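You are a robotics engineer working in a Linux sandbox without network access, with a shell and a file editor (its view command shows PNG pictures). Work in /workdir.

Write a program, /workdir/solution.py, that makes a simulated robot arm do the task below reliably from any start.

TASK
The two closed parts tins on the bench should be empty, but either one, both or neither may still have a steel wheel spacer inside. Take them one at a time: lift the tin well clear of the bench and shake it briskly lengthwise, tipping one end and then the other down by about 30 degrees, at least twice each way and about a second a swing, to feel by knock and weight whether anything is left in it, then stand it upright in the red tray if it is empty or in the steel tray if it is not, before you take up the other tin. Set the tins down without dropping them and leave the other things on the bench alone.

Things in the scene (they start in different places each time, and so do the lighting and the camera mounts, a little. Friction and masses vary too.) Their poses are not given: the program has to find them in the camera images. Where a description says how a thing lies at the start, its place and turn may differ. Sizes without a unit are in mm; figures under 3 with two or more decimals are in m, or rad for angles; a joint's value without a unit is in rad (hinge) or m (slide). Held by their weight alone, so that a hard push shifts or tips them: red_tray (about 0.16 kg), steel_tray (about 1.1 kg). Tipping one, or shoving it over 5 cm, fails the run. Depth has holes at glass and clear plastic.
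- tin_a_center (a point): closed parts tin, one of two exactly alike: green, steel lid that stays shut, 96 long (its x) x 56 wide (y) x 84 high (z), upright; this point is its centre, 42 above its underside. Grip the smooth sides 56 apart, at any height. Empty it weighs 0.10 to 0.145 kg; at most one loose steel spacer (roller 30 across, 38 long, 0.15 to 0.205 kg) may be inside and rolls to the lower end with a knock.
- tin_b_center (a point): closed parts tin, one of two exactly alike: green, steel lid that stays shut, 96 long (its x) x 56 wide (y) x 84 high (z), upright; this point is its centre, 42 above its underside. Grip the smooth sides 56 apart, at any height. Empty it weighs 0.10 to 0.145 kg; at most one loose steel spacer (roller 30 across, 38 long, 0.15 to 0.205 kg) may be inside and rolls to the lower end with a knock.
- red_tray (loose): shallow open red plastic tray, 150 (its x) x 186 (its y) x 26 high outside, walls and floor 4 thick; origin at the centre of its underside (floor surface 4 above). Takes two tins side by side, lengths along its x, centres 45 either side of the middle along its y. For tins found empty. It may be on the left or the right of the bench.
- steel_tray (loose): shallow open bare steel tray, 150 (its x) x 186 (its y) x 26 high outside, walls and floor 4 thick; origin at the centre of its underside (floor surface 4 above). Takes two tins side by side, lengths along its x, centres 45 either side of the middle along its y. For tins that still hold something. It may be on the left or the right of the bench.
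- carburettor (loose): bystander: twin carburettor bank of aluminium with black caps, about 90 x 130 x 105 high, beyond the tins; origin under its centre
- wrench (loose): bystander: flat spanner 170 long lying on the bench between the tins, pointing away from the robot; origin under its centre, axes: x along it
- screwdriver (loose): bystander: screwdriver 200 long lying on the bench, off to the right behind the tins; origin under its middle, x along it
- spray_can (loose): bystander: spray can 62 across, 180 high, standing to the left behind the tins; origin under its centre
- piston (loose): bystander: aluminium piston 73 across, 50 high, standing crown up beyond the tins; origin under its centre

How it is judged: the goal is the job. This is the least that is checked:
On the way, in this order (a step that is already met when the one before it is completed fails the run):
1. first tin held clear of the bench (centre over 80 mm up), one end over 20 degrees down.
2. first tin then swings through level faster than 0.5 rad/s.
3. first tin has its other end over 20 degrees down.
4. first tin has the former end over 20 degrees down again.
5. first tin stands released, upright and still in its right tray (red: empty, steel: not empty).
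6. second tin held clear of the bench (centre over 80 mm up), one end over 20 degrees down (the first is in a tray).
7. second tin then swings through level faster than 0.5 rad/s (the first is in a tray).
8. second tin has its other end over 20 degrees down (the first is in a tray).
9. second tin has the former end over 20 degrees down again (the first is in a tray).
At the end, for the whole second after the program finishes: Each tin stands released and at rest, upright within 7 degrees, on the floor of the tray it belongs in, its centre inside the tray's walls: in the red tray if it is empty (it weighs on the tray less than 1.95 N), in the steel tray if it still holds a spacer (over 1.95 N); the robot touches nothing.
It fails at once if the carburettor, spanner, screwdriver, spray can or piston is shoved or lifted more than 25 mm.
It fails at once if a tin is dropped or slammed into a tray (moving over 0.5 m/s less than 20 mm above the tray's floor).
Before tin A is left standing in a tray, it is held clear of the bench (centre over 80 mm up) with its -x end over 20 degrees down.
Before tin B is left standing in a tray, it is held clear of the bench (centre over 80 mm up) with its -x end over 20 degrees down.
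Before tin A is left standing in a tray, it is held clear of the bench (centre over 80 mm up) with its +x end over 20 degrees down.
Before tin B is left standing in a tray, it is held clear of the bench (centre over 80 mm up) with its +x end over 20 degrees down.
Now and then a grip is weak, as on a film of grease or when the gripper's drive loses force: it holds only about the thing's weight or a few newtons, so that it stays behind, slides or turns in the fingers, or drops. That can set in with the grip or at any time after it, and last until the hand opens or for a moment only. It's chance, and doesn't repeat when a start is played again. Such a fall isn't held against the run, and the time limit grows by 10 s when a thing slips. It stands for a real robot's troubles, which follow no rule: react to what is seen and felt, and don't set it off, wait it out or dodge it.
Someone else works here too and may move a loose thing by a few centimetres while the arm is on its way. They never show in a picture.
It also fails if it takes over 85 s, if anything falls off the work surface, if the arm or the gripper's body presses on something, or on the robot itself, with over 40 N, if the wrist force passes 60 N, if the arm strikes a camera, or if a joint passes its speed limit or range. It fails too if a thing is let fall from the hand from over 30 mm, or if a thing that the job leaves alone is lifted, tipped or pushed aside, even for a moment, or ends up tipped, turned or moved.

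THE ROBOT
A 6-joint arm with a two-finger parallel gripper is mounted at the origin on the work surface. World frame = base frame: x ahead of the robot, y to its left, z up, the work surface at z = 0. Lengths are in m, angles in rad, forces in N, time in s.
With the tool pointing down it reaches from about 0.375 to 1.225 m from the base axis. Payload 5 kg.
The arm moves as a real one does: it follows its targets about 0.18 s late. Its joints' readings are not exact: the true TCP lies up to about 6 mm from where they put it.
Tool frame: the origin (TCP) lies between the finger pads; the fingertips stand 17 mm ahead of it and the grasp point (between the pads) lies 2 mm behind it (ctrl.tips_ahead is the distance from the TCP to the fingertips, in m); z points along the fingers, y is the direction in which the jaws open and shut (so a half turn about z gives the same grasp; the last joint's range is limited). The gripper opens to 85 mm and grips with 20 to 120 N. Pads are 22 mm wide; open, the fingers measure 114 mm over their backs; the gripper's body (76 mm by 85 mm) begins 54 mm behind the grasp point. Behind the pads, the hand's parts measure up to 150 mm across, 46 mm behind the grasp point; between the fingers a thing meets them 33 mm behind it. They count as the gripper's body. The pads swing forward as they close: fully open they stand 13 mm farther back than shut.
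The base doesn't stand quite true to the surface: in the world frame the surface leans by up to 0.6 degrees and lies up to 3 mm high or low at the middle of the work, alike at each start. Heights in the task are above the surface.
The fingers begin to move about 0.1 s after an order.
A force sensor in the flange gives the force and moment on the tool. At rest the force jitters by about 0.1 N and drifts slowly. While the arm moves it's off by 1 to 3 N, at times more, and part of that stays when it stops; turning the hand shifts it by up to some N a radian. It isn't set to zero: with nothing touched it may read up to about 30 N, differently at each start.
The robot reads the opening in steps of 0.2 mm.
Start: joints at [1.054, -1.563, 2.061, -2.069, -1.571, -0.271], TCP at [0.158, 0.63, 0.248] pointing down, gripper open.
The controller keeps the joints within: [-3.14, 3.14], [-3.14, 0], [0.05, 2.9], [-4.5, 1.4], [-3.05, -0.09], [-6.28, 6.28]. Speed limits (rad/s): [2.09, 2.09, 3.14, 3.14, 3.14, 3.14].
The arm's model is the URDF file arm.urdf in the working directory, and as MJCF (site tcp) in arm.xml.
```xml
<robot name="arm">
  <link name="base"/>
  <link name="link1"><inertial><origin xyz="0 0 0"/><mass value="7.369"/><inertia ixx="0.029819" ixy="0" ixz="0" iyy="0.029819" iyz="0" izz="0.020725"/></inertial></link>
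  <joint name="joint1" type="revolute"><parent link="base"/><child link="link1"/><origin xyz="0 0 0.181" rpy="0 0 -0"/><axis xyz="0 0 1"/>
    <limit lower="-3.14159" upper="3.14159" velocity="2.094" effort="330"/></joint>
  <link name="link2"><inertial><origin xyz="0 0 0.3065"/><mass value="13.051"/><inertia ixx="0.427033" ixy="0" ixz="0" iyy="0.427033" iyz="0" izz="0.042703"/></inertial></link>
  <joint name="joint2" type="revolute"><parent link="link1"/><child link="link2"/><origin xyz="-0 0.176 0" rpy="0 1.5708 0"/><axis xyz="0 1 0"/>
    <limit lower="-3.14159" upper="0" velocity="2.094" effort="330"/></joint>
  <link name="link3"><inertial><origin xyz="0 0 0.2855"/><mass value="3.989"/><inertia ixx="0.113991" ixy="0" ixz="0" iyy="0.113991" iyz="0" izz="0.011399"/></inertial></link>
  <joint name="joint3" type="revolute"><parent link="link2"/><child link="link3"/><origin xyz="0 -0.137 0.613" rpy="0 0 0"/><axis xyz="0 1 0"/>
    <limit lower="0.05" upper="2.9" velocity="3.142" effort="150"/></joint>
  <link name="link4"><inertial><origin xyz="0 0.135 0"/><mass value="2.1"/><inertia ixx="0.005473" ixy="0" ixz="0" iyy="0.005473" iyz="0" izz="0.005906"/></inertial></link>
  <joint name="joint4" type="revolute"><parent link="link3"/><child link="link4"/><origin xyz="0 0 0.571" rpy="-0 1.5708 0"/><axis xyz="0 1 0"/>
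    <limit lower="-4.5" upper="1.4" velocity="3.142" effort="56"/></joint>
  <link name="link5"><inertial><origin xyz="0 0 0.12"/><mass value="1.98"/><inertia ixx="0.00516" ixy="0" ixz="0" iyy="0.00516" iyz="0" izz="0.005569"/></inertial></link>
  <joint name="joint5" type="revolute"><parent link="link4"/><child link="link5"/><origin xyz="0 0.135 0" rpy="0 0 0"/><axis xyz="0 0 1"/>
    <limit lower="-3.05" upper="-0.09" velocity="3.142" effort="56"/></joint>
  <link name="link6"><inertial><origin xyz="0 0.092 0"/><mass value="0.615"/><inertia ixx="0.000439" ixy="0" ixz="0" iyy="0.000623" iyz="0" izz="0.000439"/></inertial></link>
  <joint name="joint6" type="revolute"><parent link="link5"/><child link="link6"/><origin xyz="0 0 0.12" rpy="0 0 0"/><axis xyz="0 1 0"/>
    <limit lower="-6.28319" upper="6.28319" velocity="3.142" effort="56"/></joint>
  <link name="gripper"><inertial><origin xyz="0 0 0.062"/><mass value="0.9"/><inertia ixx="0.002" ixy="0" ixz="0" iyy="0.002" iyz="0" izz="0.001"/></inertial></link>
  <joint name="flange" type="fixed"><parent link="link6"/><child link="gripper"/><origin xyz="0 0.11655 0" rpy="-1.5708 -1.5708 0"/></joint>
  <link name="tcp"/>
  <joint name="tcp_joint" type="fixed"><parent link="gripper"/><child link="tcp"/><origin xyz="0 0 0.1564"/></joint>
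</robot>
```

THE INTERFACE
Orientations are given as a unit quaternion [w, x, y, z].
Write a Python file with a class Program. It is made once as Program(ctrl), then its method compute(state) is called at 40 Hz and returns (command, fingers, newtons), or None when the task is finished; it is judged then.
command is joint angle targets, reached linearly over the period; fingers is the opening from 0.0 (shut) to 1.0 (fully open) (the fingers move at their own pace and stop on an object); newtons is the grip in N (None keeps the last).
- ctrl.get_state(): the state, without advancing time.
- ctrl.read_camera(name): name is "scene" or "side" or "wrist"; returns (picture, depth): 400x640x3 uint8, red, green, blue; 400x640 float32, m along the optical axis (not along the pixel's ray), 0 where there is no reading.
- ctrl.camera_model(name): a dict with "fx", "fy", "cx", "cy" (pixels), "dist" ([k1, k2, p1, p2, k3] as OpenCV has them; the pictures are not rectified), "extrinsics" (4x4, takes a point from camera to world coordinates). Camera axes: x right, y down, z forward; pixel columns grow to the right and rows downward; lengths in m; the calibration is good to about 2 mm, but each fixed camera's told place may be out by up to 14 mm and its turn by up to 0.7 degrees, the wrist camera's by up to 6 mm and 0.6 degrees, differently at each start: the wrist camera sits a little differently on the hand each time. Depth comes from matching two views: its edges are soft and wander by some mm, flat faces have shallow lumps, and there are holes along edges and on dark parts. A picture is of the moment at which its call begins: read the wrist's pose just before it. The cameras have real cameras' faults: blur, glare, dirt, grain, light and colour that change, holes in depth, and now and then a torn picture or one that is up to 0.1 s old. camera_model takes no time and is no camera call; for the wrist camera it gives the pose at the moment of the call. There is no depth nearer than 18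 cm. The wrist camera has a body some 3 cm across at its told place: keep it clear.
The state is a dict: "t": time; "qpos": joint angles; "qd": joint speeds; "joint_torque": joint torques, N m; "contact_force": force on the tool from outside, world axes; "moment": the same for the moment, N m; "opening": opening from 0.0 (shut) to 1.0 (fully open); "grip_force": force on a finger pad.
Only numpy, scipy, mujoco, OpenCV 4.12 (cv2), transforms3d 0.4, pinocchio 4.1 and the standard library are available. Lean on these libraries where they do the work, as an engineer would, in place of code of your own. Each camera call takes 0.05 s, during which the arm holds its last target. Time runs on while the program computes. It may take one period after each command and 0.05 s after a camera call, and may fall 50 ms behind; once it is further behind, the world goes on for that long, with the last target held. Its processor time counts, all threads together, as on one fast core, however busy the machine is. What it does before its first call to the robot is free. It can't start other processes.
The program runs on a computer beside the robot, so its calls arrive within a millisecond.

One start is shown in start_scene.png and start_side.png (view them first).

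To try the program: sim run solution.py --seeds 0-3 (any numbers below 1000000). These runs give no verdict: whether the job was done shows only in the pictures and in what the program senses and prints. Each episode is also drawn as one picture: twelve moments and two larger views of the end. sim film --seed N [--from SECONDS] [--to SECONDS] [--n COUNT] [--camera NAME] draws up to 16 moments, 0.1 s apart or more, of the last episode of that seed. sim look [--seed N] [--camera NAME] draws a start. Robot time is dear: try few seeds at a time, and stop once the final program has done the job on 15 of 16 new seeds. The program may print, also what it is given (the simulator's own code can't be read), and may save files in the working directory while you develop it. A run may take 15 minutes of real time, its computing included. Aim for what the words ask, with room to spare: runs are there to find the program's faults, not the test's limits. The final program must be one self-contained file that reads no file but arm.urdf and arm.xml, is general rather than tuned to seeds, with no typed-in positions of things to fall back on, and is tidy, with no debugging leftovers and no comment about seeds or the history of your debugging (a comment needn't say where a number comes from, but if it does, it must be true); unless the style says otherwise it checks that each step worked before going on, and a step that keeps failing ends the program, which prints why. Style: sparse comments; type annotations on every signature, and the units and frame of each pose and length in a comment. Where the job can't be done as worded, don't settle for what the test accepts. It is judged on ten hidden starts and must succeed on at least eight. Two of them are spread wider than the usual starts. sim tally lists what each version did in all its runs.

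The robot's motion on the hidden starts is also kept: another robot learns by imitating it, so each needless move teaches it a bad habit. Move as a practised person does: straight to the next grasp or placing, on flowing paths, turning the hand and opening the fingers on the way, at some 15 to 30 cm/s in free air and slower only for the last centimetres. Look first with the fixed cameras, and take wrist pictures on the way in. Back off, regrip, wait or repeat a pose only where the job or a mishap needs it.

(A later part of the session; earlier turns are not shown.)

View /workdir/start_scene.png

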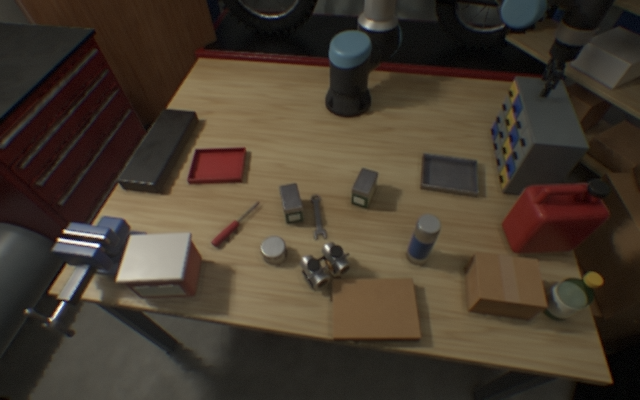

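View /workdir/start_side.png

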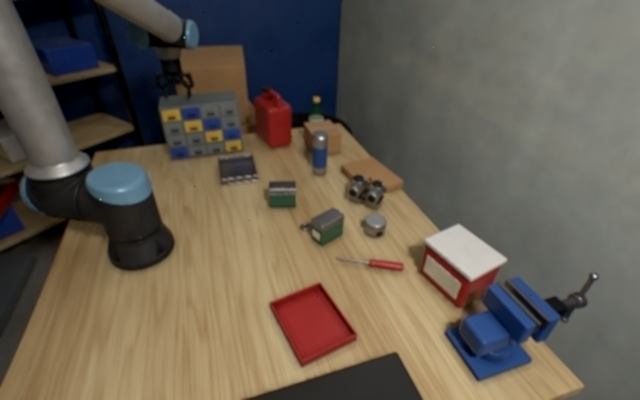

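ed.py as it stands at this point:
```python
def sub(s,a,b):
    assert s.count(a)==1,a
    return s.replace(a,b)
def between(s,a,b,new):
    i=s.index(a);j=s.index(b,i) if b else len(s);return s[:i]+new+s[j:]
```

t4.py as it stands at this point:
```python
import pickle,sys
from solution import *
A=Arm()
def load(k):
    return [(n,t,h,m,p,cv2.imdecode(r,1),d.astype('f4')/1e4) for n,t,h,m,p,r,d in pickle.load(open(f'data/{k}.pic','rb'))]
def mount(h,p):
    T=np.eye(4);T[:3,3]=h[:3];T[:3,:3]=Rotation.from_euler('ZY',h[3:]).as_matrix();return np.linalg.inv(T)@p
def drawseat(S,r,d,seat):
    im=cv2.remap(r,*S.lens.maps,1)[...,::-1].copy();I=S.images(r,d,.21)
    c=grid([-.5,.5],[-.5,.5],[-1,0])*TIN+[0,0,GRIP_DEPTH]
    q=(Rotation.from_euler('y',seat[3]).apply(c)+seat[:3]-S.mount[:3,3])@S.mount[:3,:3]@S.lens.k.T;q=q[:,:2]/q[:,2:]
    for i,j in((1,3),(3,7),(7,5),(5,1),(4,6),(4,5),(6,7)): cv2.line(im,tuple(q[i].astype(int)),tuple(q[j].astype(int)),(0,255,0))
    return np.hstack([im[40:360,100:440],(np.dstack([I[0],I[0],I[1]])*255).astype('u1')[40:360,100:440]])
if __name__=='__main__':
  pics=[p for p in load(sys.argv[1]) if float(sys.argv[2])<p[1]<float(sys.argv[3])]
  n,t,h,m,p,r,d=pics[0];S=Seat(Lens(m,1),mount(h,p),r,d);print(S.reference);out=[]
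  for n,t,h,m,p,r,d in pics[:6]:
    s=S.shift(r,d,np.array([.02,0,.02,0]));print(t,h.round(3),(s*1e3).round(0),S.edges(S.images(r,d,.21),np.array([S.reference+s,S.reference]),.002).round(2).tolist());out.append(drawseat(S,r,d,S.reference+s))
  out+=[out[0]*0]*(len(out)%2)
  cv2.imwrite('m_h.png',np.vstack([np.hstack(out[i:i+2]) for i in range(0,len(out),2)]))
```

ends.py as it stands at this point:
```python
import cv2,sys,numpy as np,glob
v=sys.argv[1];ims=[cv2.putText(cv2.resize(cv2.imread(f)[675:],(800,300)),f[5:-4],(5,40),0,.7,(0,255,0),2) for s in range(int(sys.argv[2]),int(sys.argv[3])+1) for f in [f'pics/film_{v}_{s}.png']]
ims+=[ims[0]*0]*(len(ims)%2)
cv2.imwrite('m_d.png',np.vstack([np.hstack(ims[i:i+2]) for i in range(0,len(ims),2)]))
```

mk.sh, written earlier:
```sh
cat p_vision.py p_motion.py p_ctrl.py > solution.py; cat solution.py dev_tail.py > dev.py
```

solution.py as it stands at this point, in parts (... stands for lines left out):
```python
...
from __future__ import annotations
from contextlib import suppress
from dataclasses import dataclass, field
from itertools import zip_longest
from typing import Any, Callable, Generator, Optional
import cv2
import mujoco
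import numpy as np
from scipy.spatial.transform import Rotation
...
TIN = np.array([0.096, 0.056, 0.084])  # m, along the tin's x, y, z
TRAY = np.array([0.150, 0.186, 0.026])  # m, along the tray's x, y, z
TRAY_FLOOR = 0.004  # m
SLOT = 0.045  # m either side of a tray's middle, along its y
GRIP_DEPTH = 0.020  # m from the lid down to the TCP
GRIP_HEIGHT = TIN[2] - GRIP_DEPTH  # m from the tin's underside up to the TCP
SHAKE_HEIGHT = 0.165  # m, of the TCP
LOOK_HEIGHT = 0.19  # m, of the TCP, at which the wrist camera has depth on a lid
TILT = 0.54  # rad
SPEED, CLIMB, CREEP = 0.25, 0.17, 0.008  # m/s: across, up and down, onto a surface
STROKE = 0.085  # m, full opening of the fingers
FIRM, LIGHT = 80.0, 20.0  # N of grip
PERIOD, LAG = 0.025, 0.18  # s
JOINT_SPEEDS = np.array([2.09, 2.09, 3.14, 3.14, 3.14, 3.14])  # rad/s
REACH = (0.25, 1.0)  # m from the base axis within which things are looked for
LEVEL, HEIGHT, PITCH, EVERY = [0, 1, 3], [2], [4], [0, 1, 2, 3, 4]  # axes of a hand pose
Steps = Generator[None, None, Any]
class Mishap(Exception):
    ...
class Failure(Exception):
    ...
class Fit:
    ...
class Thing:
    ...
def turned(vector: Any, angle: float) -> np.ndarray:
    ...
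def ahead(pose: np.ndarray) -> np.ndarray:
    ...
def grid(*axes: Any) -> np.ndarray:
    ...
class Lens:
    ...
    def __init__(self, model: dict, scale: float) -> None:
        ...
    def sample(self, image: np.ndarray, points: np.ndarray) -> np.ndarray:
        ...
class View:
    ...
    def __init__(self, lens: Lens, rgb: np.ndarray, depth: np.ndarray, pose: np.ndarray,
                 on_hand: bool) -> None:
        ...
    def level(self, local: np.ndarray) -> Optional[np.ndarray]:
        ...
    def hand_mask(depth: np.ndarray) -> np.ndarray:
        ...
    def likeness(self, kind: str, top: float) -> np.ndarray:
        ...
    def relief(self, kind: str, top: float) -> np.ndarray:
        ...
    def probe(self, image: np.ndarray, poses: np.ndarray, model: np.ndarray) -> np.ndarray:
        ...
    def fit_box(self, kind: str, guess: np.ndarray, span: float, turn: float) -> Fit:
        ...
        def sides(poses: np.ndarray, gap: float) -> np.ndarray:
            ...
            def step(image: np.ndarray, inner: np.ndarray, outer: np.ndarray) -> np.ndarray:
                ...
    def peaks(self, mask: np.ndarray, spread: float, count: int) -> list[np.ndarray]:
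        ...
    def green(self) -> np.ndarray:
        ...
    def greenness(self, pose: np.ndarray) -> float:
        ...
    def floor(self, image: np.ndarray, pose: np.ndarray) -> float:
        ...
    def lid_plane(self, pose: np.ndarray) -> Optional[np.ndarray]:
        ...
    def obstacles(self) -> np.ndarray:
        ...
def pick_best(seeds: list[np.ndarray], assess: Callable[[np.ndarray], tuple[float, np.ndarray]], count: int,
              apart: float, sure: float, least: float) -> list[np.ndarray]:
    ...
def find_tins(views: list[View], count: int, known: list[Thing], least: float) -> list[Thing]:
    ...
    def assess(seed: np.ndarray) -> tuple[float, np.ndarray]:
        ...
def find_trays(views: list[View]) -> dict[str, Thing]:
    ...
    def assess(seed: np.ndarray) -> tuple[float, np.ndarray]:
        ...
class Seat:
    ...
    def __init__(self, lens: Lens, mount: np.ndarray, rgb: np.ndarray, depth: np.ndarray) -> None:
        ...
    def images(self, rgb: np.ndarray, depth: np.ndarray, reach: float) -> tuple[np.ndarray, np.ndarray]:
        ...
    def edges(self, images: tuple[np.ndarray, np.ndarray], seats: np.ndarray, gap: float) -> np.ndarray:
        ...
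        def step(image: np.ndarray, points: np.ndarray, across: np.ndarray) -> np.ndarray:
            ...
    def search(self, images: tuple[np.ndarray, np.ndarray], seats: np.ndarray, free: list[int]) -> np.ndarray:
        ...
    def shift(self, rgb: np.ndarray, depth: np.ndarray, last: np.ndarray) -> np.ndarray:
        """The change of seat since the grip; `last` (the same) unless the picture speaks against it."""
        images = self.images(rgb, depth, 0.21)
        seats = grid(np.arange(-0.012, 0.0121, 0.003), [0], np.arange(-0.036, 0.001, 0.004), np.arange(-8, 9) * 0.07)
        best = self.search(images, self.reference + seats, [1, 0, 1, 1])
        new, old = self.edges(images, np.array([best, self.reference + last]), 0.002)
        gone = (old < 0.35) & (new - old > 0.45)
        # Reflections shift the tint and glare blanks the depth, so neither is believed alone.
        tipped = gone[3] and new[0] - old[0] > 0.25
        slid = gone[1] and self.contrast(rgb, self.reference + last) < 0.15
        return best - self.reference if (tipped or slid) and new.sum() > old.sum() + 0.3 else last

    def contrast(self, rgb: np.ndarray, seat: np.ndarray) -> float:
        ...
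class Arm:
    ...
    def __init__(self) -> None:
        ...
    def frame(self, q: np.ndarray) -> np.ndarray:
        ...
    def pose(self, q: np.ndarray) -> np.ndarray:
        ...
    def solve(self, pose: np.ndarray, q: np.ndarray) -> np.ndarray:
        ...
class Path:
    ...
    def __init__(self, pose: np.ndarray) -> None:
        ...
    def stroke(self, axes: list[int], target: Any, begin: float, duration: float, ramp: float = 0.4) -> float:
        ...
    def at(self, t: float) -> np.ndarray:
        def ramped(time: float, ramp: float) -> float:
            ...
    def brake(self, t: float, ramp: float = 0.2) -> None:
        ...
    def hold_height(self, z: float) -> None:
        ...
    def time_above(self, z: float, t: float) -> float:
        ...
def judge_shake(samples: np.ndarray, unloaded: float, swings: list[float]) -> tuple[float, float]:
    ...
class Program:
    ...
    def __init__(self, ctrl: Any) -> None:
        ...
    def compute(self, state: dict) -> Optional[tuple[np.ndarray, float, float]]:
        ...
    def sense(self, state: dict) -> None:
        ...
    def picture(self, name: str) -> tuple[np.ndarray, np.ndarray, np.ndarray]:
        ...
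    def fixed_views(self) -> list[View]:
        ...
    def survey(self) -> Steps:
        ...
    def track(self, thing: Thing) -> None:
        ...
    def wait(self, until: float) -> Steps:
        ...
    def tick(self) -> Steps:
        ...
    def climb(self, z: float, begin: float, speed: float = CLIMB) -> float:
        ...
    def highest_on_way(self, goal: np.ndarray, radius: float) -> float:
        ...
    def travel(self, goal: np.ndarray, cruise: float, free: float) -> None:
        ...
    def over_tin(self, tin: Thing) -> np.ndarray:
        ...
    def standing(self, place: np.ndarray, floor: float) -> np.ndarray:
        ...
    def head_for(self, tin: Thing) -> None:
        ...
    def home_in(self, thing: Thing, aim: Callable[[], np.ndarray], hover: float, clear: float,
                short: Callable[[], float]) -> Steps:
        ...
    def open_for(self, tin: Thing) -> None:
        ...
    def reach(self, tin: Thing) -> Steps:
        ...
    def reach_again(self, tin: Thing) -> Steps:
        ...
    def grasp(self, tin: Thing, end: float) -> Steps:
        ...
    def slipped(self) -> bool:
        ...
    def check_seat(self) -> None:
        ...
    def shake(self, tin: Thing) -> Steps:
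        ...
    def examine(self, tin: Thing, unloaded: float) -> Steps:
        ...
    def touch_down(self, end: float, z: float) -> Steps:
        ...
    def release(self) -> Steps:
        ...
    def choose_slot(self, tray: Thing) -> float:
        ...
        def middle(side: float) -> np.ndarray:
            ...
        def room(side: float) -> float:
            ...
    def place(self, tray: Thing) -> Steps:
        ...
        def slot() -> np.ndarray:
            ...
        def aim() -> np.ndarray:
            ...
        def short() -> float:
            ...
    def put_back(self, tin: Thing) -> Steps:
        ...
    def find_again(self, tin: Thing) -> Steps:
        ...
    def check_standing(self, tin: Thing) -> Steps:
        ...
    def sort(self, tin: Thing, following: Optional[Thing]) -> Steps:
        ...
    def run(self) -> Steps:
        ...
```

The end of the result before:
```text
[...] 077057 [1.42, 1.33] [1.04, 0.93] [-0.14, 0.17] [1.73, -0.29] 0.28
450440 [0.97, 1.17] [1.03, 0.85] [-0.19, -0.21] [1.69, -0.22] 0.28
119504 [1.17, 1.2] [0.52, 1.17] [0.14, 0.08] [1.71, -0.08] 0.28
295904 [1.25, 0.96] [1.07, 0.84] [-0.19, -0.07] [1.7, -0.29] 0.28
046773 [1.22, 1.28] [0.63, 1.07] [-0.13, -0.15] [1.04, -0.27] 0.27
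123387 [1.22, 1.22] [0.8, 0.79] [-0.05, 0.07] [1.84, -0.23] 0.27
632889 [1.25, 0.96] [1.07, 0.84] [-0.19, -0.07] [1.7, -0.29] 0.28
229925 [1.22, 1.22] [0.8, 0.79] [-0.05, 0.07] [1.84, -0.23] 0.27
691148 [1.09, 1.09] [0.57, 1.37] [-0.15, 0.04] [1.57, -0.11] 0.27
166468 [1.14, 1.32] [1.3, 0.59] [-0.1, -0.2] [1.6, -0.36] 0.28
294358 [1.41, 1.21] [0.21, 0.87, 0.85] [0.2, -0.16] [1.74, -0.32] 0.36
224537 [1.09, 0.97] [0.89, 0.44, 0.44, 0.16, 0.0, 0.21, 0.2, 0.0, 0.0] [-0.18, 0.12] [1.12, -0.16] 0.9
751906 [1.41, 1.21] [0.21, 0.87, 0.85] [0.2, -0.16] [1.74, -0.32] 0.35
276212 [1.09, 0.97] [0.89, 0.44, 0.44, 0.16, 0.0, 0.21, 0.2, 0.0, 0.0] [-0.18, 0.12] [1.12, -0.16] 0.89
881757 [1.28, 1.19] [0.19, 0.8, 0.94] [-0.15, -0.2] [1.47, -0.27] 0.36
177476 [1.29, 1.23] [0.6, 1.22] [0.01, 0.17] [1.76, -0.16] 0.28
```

```bash
cd /workdir; python3 - <<'E'
from ed import *
v=open('p_vision.py').read()
v=sub(v,"seats = grid(np.arange(-0.012, 0.0121, 0.003), [0], np.arange(-0.036, 0.001, 0.004), np.arange(-8, 9) * 0.07)","seats = grid(np.arange(-6, 7) * 0.003, [0], np.arange(-9, 1) * 0.004, np.arange(-8, 9) * 0.07)")
v=sub(v,"        return best - self.reference if (tipped or slid) and new.sum() > old.sum() + 0.3 else last","        vanished = old[[0, 1, 3]].max() < 0.2\n        return best - self.reference if (tipped or slid or vanished) and new.sum() > old.sum() + 0.3 else last")
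open('p_vision.py','w').write(v)
E
sh mk.sh; awk 'length>120' solution.py; python3 t4.py r1799216315277751906 25 33 | cut -c1-90| tail -2;  sim run solution.py --seeds 300-307 > o.txt; sim run solution.py --seeds 308-315 >> o.txt; grep -v -e drawn -e printed o.txt | sed 's/peaks (.*limit)://'; a=$(grep -o 'film_[0-9]*_300' o.txt|cut -d_ -f2); b=$(grep -o 'film_[0-9]*_308' o.txt|cut -d_ -f2); python3 ends.py $a 300 307; cp m_d.png m_h.png; python3 ends.py $b 308 315
```

View /workdir/m_h.png

View /workdir/m_d.png

```text
28.725 [ 0.57  -0.092  0.154 -0.329  0.434] [ 0.  0. -1. -8.] [[0.7699999809265137, 0.6899
29.725 [ 0.571 -0.092  0.152 -0.33  -0.433] [ 15.   0. -33. 294.] [[0.1899999976158142, 0.
seed 300: ran (26.96 s, 0.33 s of it while the program computed)
   {'wrist_N': 13.75, 'joint_speed': 0.65}; upsets: ['red_tray was moved 15 mm at 4.2 s']
    Knock 0.031 N m, weight 0.88 N
    The tin stands in the red tray
    Knock 0.210 N m, weight 2.82 N
    The tin stands in the steel tray
seed 301: ran (29.12 s, 0.28 s of it while the program computed)
   {'wrist_N': 13.07, 'joint_speed': 0.65}
    Knock 0.554 N m, weight 3.11 N
    The tin stands in the steel tray
    Knock 0.758 N m, weight 2.80 N
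    The tin stands in the steel tray
seed 302: ran (28.98 s, 0.28 s of it while the program computed)
   {'wrist_N': 15.6, 'joint_speed': 0.79}; upsets: ['red_tray was moved 35 mm at 11.8 s']
    Knock 0.039 N m, weight 0.99 N
    The tin stands in the red tray
    Knock 0.401 N m, weight 2.53 N
    The tin stands in the steel tray
seed 303: ran (29.4 s, 0.28 s of it while the program computed)
   {'wrist_N': 12.74, 'joint_speed': 0.78}
    Knock 0.613 N m, weight 2.24 N
    The tin stands in the steel tray
    Knock 0.032 N m, weight 0.73 N
    The tin stands in the red tray
seed 304: ran (28.7 s, 0.38 s of it while the program computed)
   {'wrist_N': 12.28, 'joint_speed': 0.74}
    Knock 0.035 N m, weight 1.08 N
    The tin stands in the red tray
    Knock 1.584 N m, weight 2.28 N
    The tin stands in the steel tray
seed 305: ran (27.76 s, 0.28 s of it while the program computed)
   {'wrist_N': 15.91, 'joint_speed': 0.78}; upsets: ['red_tray was moved 32 mm at 16.0 s']
    Knock 0.724 N m, weight 2.81 N
    The tin stands in the steel tray
    Knock 0.030 N m, weight 0.87 N
    The tin stands in the red tray
seed 306: ran (27.73 s, 0.28 s of it while the program computed)
   {'wrist_N': 14.28, 'joint_speed': 0.78}; upsets: ['red_tray was moved 31 mm at 3.8 s']
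    Knock 0.035 N m, weight 0.66 N
    The tin stands in the red tray
    Knock 0.543 N m, weight 2.65 N
    The tin stands in the steel tray
seed 307: ran (28.1 s, 0.28 s of it while the program computed)
   {'wrist_N': 14.69, 'joint_speed': 0.68}
    Knock 0.559 N m, weight 2.57 N
    The tin stands in the steel tray
    Knock 0.366 N m, weight 2.77 N
    The tin stands in the steel tray
8 run
seed 308: ran (29.17 s, 0.29 s of it while the program computed)
   {'wrist_N': 12.07, 'joint_speed': 0.74}; upsets: ['red_tray was moved 21 mm at 13.0 s']
    At 5.3 s the grip lost its force
    Knock 0.038 N m, weight 1.06 N
    The tin stands in the red tray
    Knock 0.045 N m, weight 1.02 N
    The tin stands in the red tray
seed 309: ran (30.38 s, 0.28 s of it while the program computed)
   {'wrist_N': 13.92, 'joint_speed': 0.63}
    Knock 0.634 N m, weight 2.77 N
    The tin stands in the steel tray
    Knock 1.174 N m, weight 2.47 N
    The tin stands in the steel tray
seed 310: ran (29.91 s, 0.28 s of it while the program computed)
   {'wrist_N': 14.6, 'joint_speed': 0.67}
    Knock 0.040 N m, weight 0.99 N
    The tin stands in the red tray
    At 17.3 s the grip lost its force
    Knock 0.033 N m, weight 1.21 N
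    The tin stands in the red tray
seed 311: ran (27.2 s, 0.28 s of it while the program computed)
   {'wrist_N': 13.37, 'joint_speed': 0.74}
    Knock 0.044 N m, weight 1.26 N
    The tin stands in the red tray
    Knock 0.185 N m, weight 2.97 N
    The tin stands in the steel tray
seed 312: ran (28.67 s, 0.27 s of it while the program computed)
   {'wrist_N': 13.39, 'joint_speed': 0.78}; upsets: ['red_tray was moved 31 mm at 11.5 s']
    Knock 0.037 N m, weight 0.91 N
    The tin stands in the red tray
    Knock 0.621 N m, weight 2.89 N
    The tin stands in the steel tray
seed 313: ran (29.02 s, 0.27 s of it while the program computed)
   {'wrist_N': 16.12, 'joint_speed': 0.76}; upsets: ['red_tray was moved 16 mm at 2.4 s']
    Knock 0.041 N m, weight 1.15 N
    The tin stands in the red tray
    Knock 0.484 N m, weight 1.96 N
    The tin stands in the steel tray
seed 314: ran (27.68 s, 0.28 s of it while the program computed)
   {'wrist_N': 15.14, 'joint_speed': 0.7}; upsets: ['red_tray was moved 18 mm at 11.6 s']
    Knock 0.033 N m, weight 1.09 N
    The tin stands in the red tray
    Knock 0.149 N m, weight 2.17 N
    The tin stands in the steel tray
seed 315: ran (27.72 s, 0.29 s of it while the program computed)
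   {'wrist_N': 26.23, 'joint_speed': 0.78}
    Knock 1.682 N m, weight 2.34 N
    The tin stands in the steel tray
    Knock 0.027 N m, weight 0.81 N
    The tin stands in the red tray
8 run
```

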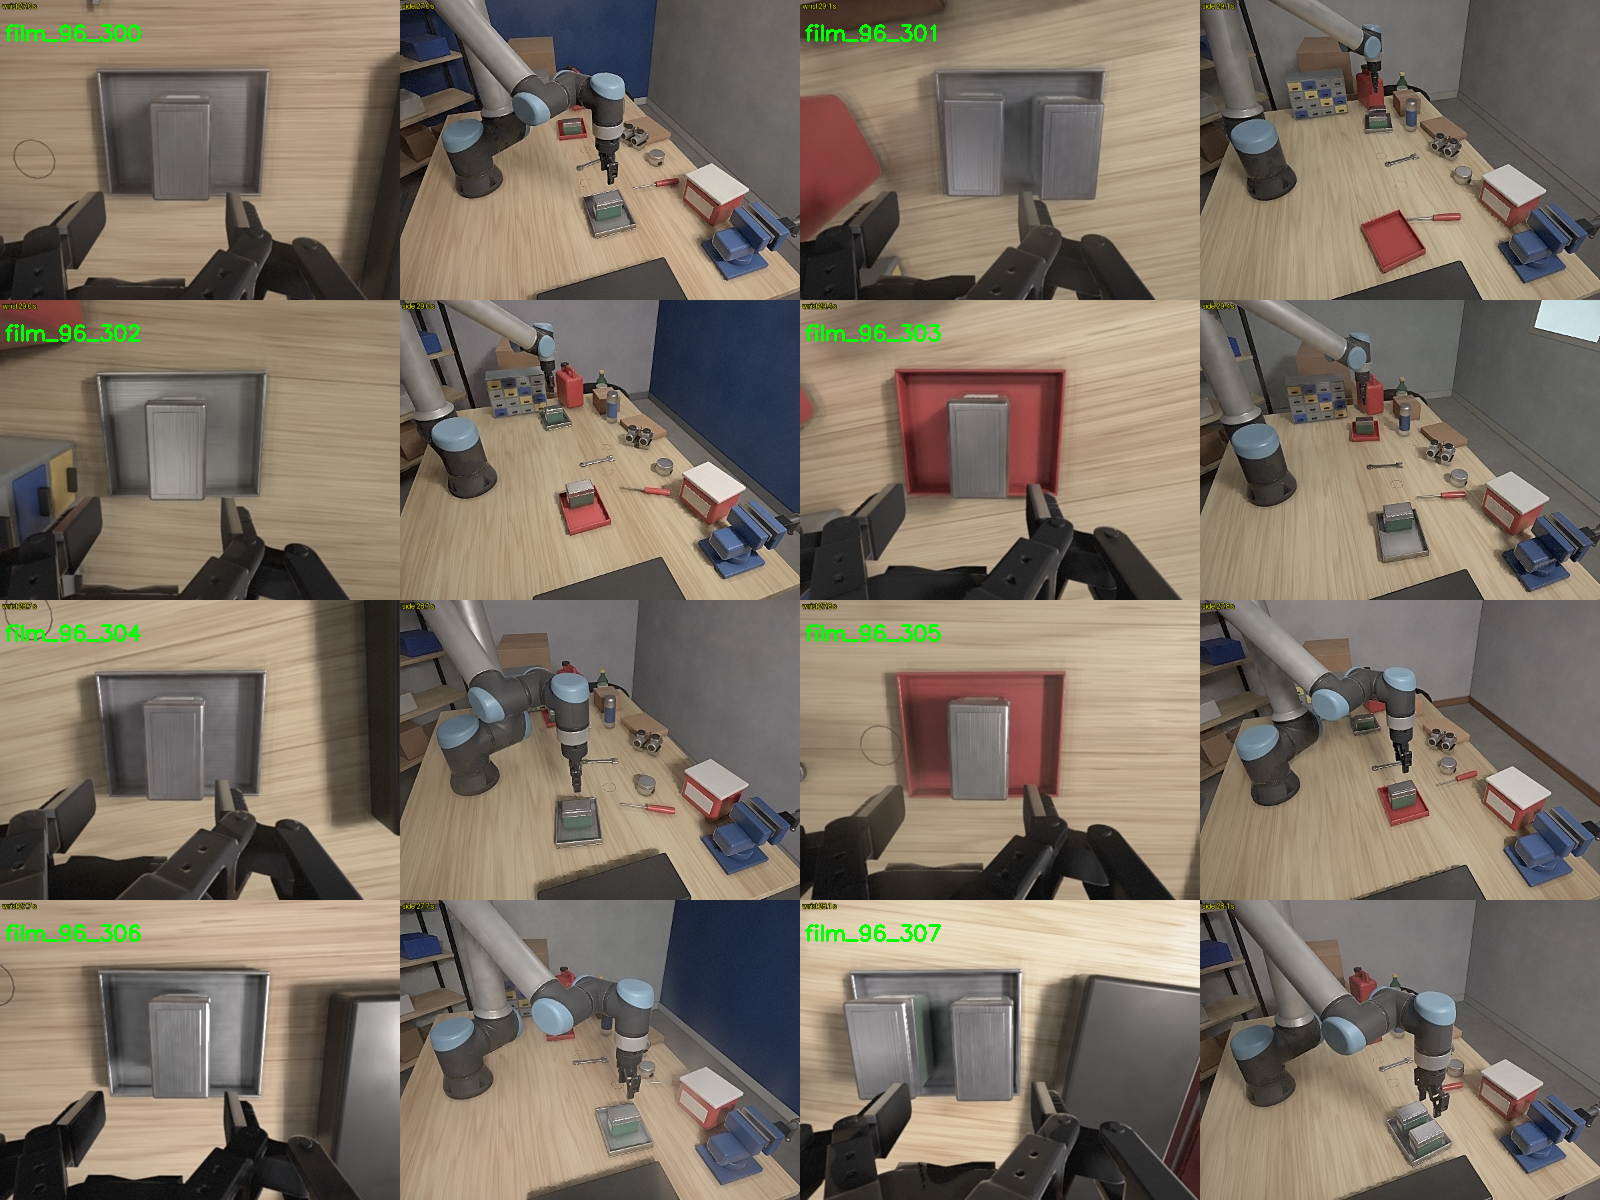

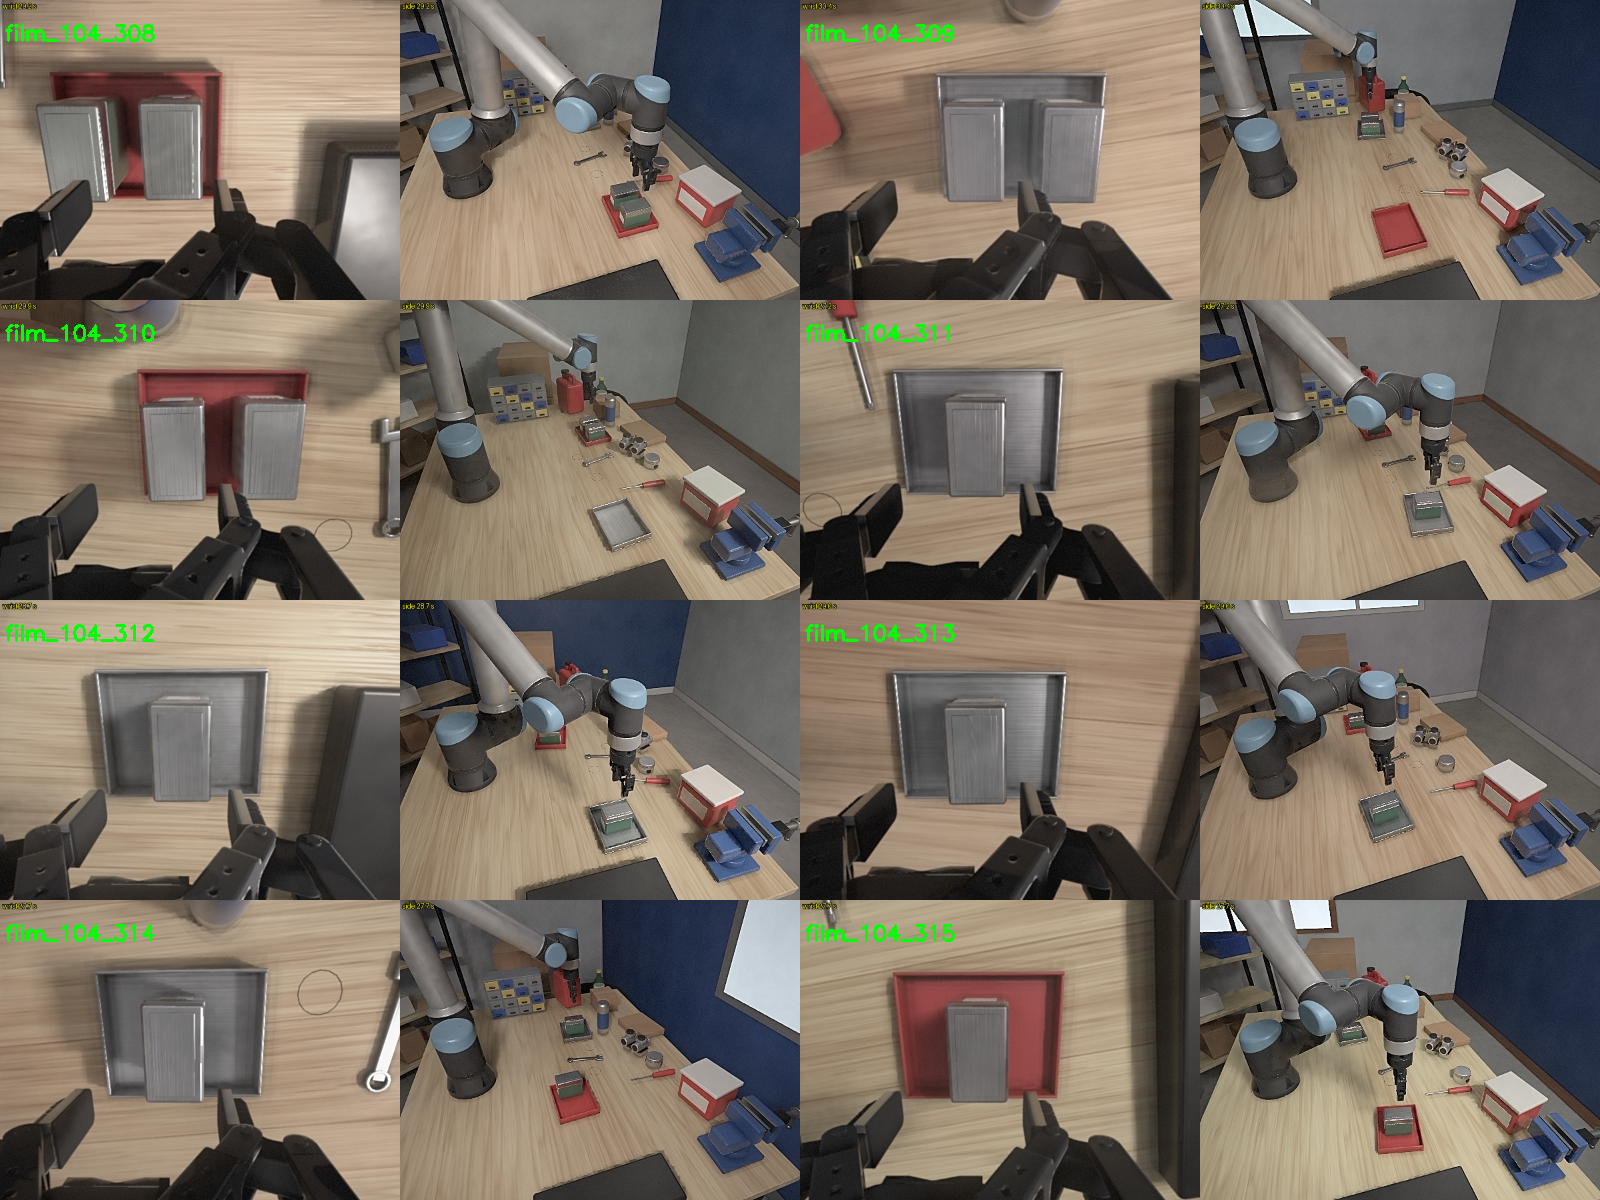

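```bash
cd /workdir; rm -rf data __pycache__ p_*.py t[0-9].py v*.py pl*.py e_body.py exp.py ed.py ends.py dev*.py inj*.py grab.py sal.py mk.sh m_*.png o.txt; ls; wc -l solution.py; grep -n -i -E 'debug|pickle|open\(' solution.py; sim tally | tail -8
```

```text
arm.urdf
arm.xml
pics
solution.py
start_scene.png
start_side.png
954 solution.py
version 5, inj.py: 6 runs, on seeds 12-17; peak wrist force 62 N, highest fall 82 mm, largest shift of a thing to be left alone 624 mm
version 6, grab.py: 28 runs, on seeds 13-16,100-123; peak wrist force 0 N, highest fall 0 mm, largest shift of a thing to be left alone 0 mm
version 7, inj.py: 4 runs, on seeds 13,15-17; peak wrist force 62 N, highest fall 83 mm, largest shift of a thing to be left alone 391 mm
version 8, inj.py: 4 runs, on seeds 13,16,18-19; peak wrist force 79 N, highest fall 50 mm, largest shift of a thing to be left alone 593 mm
version 9, solution.py: 16 runs, on seeds 200-215; peak wrist force 17 N, highest fall 7 mm, largest shift of a thing to be left alone 513 mm
version 10, dev.py: 2 runs, on seeds 209,214; peak wrist force 16 N, highest fall 49 mm, largest shift of a thing to be left alone 439 mm
version 11, inj.py: 4 runs, on seeds 20-21,209,214; peak wrist force 20 N, highest fall 18 mm, largest shift of a thing to be left alone 538 mm
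version 12, solution.py as it stands: 16 runs, on seeds 300-315; peak wrist force 26 N, highest fall 10 mm, largest shift of a thing to be left alone 606 mm
```

```bash
cd /workdir; sim tally | head -6; python3 - <<'E'
import cv2,numpy as np
rows=[]
for s in range(300,316):
    im=cv2.imread(f'pics/film_{96 if s<308 else 104}_{s}.png')
    rows.append(cv2.resize(np.hstack([im[70:190,50:260],im[520:640,950:1160]]),None,fx=1.8,fy=1.8))
cv2.imwrite('/tmp/se.png',np.vstack([np.hstack(rows[i:i+2]) for i in range(0,16,2)]))
E
```

View /tmp/se.png

```text
version 1, grab.py: 8 runs, on seeds 0-7; peak wrist force 0 N, highest fall 0 mm, largest shift of a thing to be left alone 0 mm
version 2, exp.py: 4 runs, on seeds 0-3; peak wrist force 42 N, highest fall 10 mm, largest shift of a thing to be left alone 366 mm
version 3, dev.py: 4 runs, on seeds 0-3; peak wrist force 24 N, highest fall 46 mm, largest shift of a thing to be left alone 396 mm
version 4, dev.py: 8 runs, on seeds 4-11; peak wrist force 15 N, highest fall 11 mm, largest shift of a thing to be left alone 460 mm
version 5, inj.py: 6 runs, on seeds 12-17; peak wrist force 62 N, highest fall 82 mm, largest shift of a thing to be left alone 624 mm
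version 6, grab.py: 28 runs, on seeds 13-16,100-123; peak wrist force 0 N, highest fall 0 mm, largest shift of a thing to be left alone 0 mm
```

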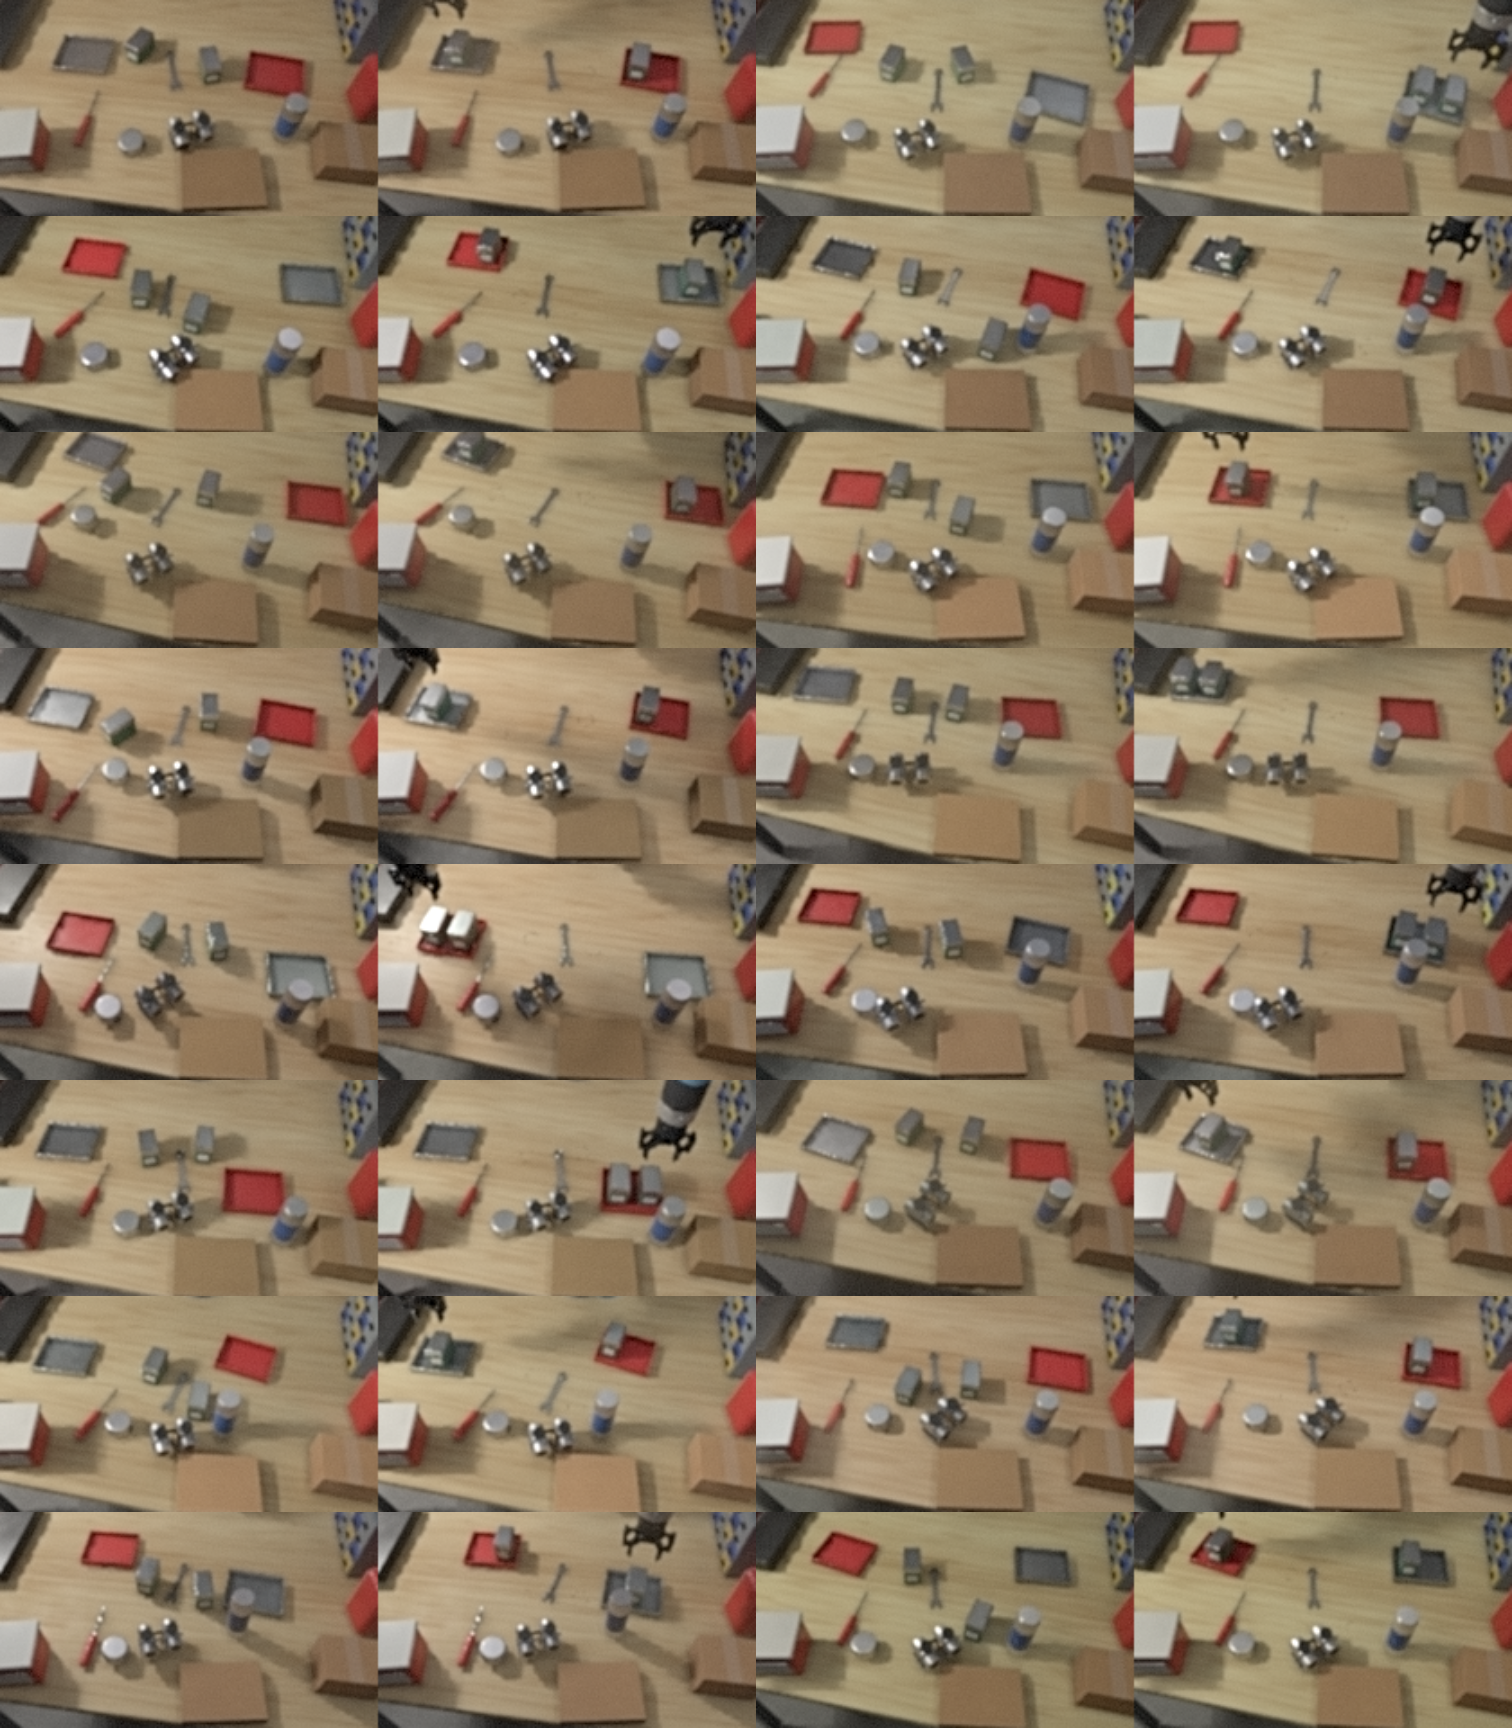

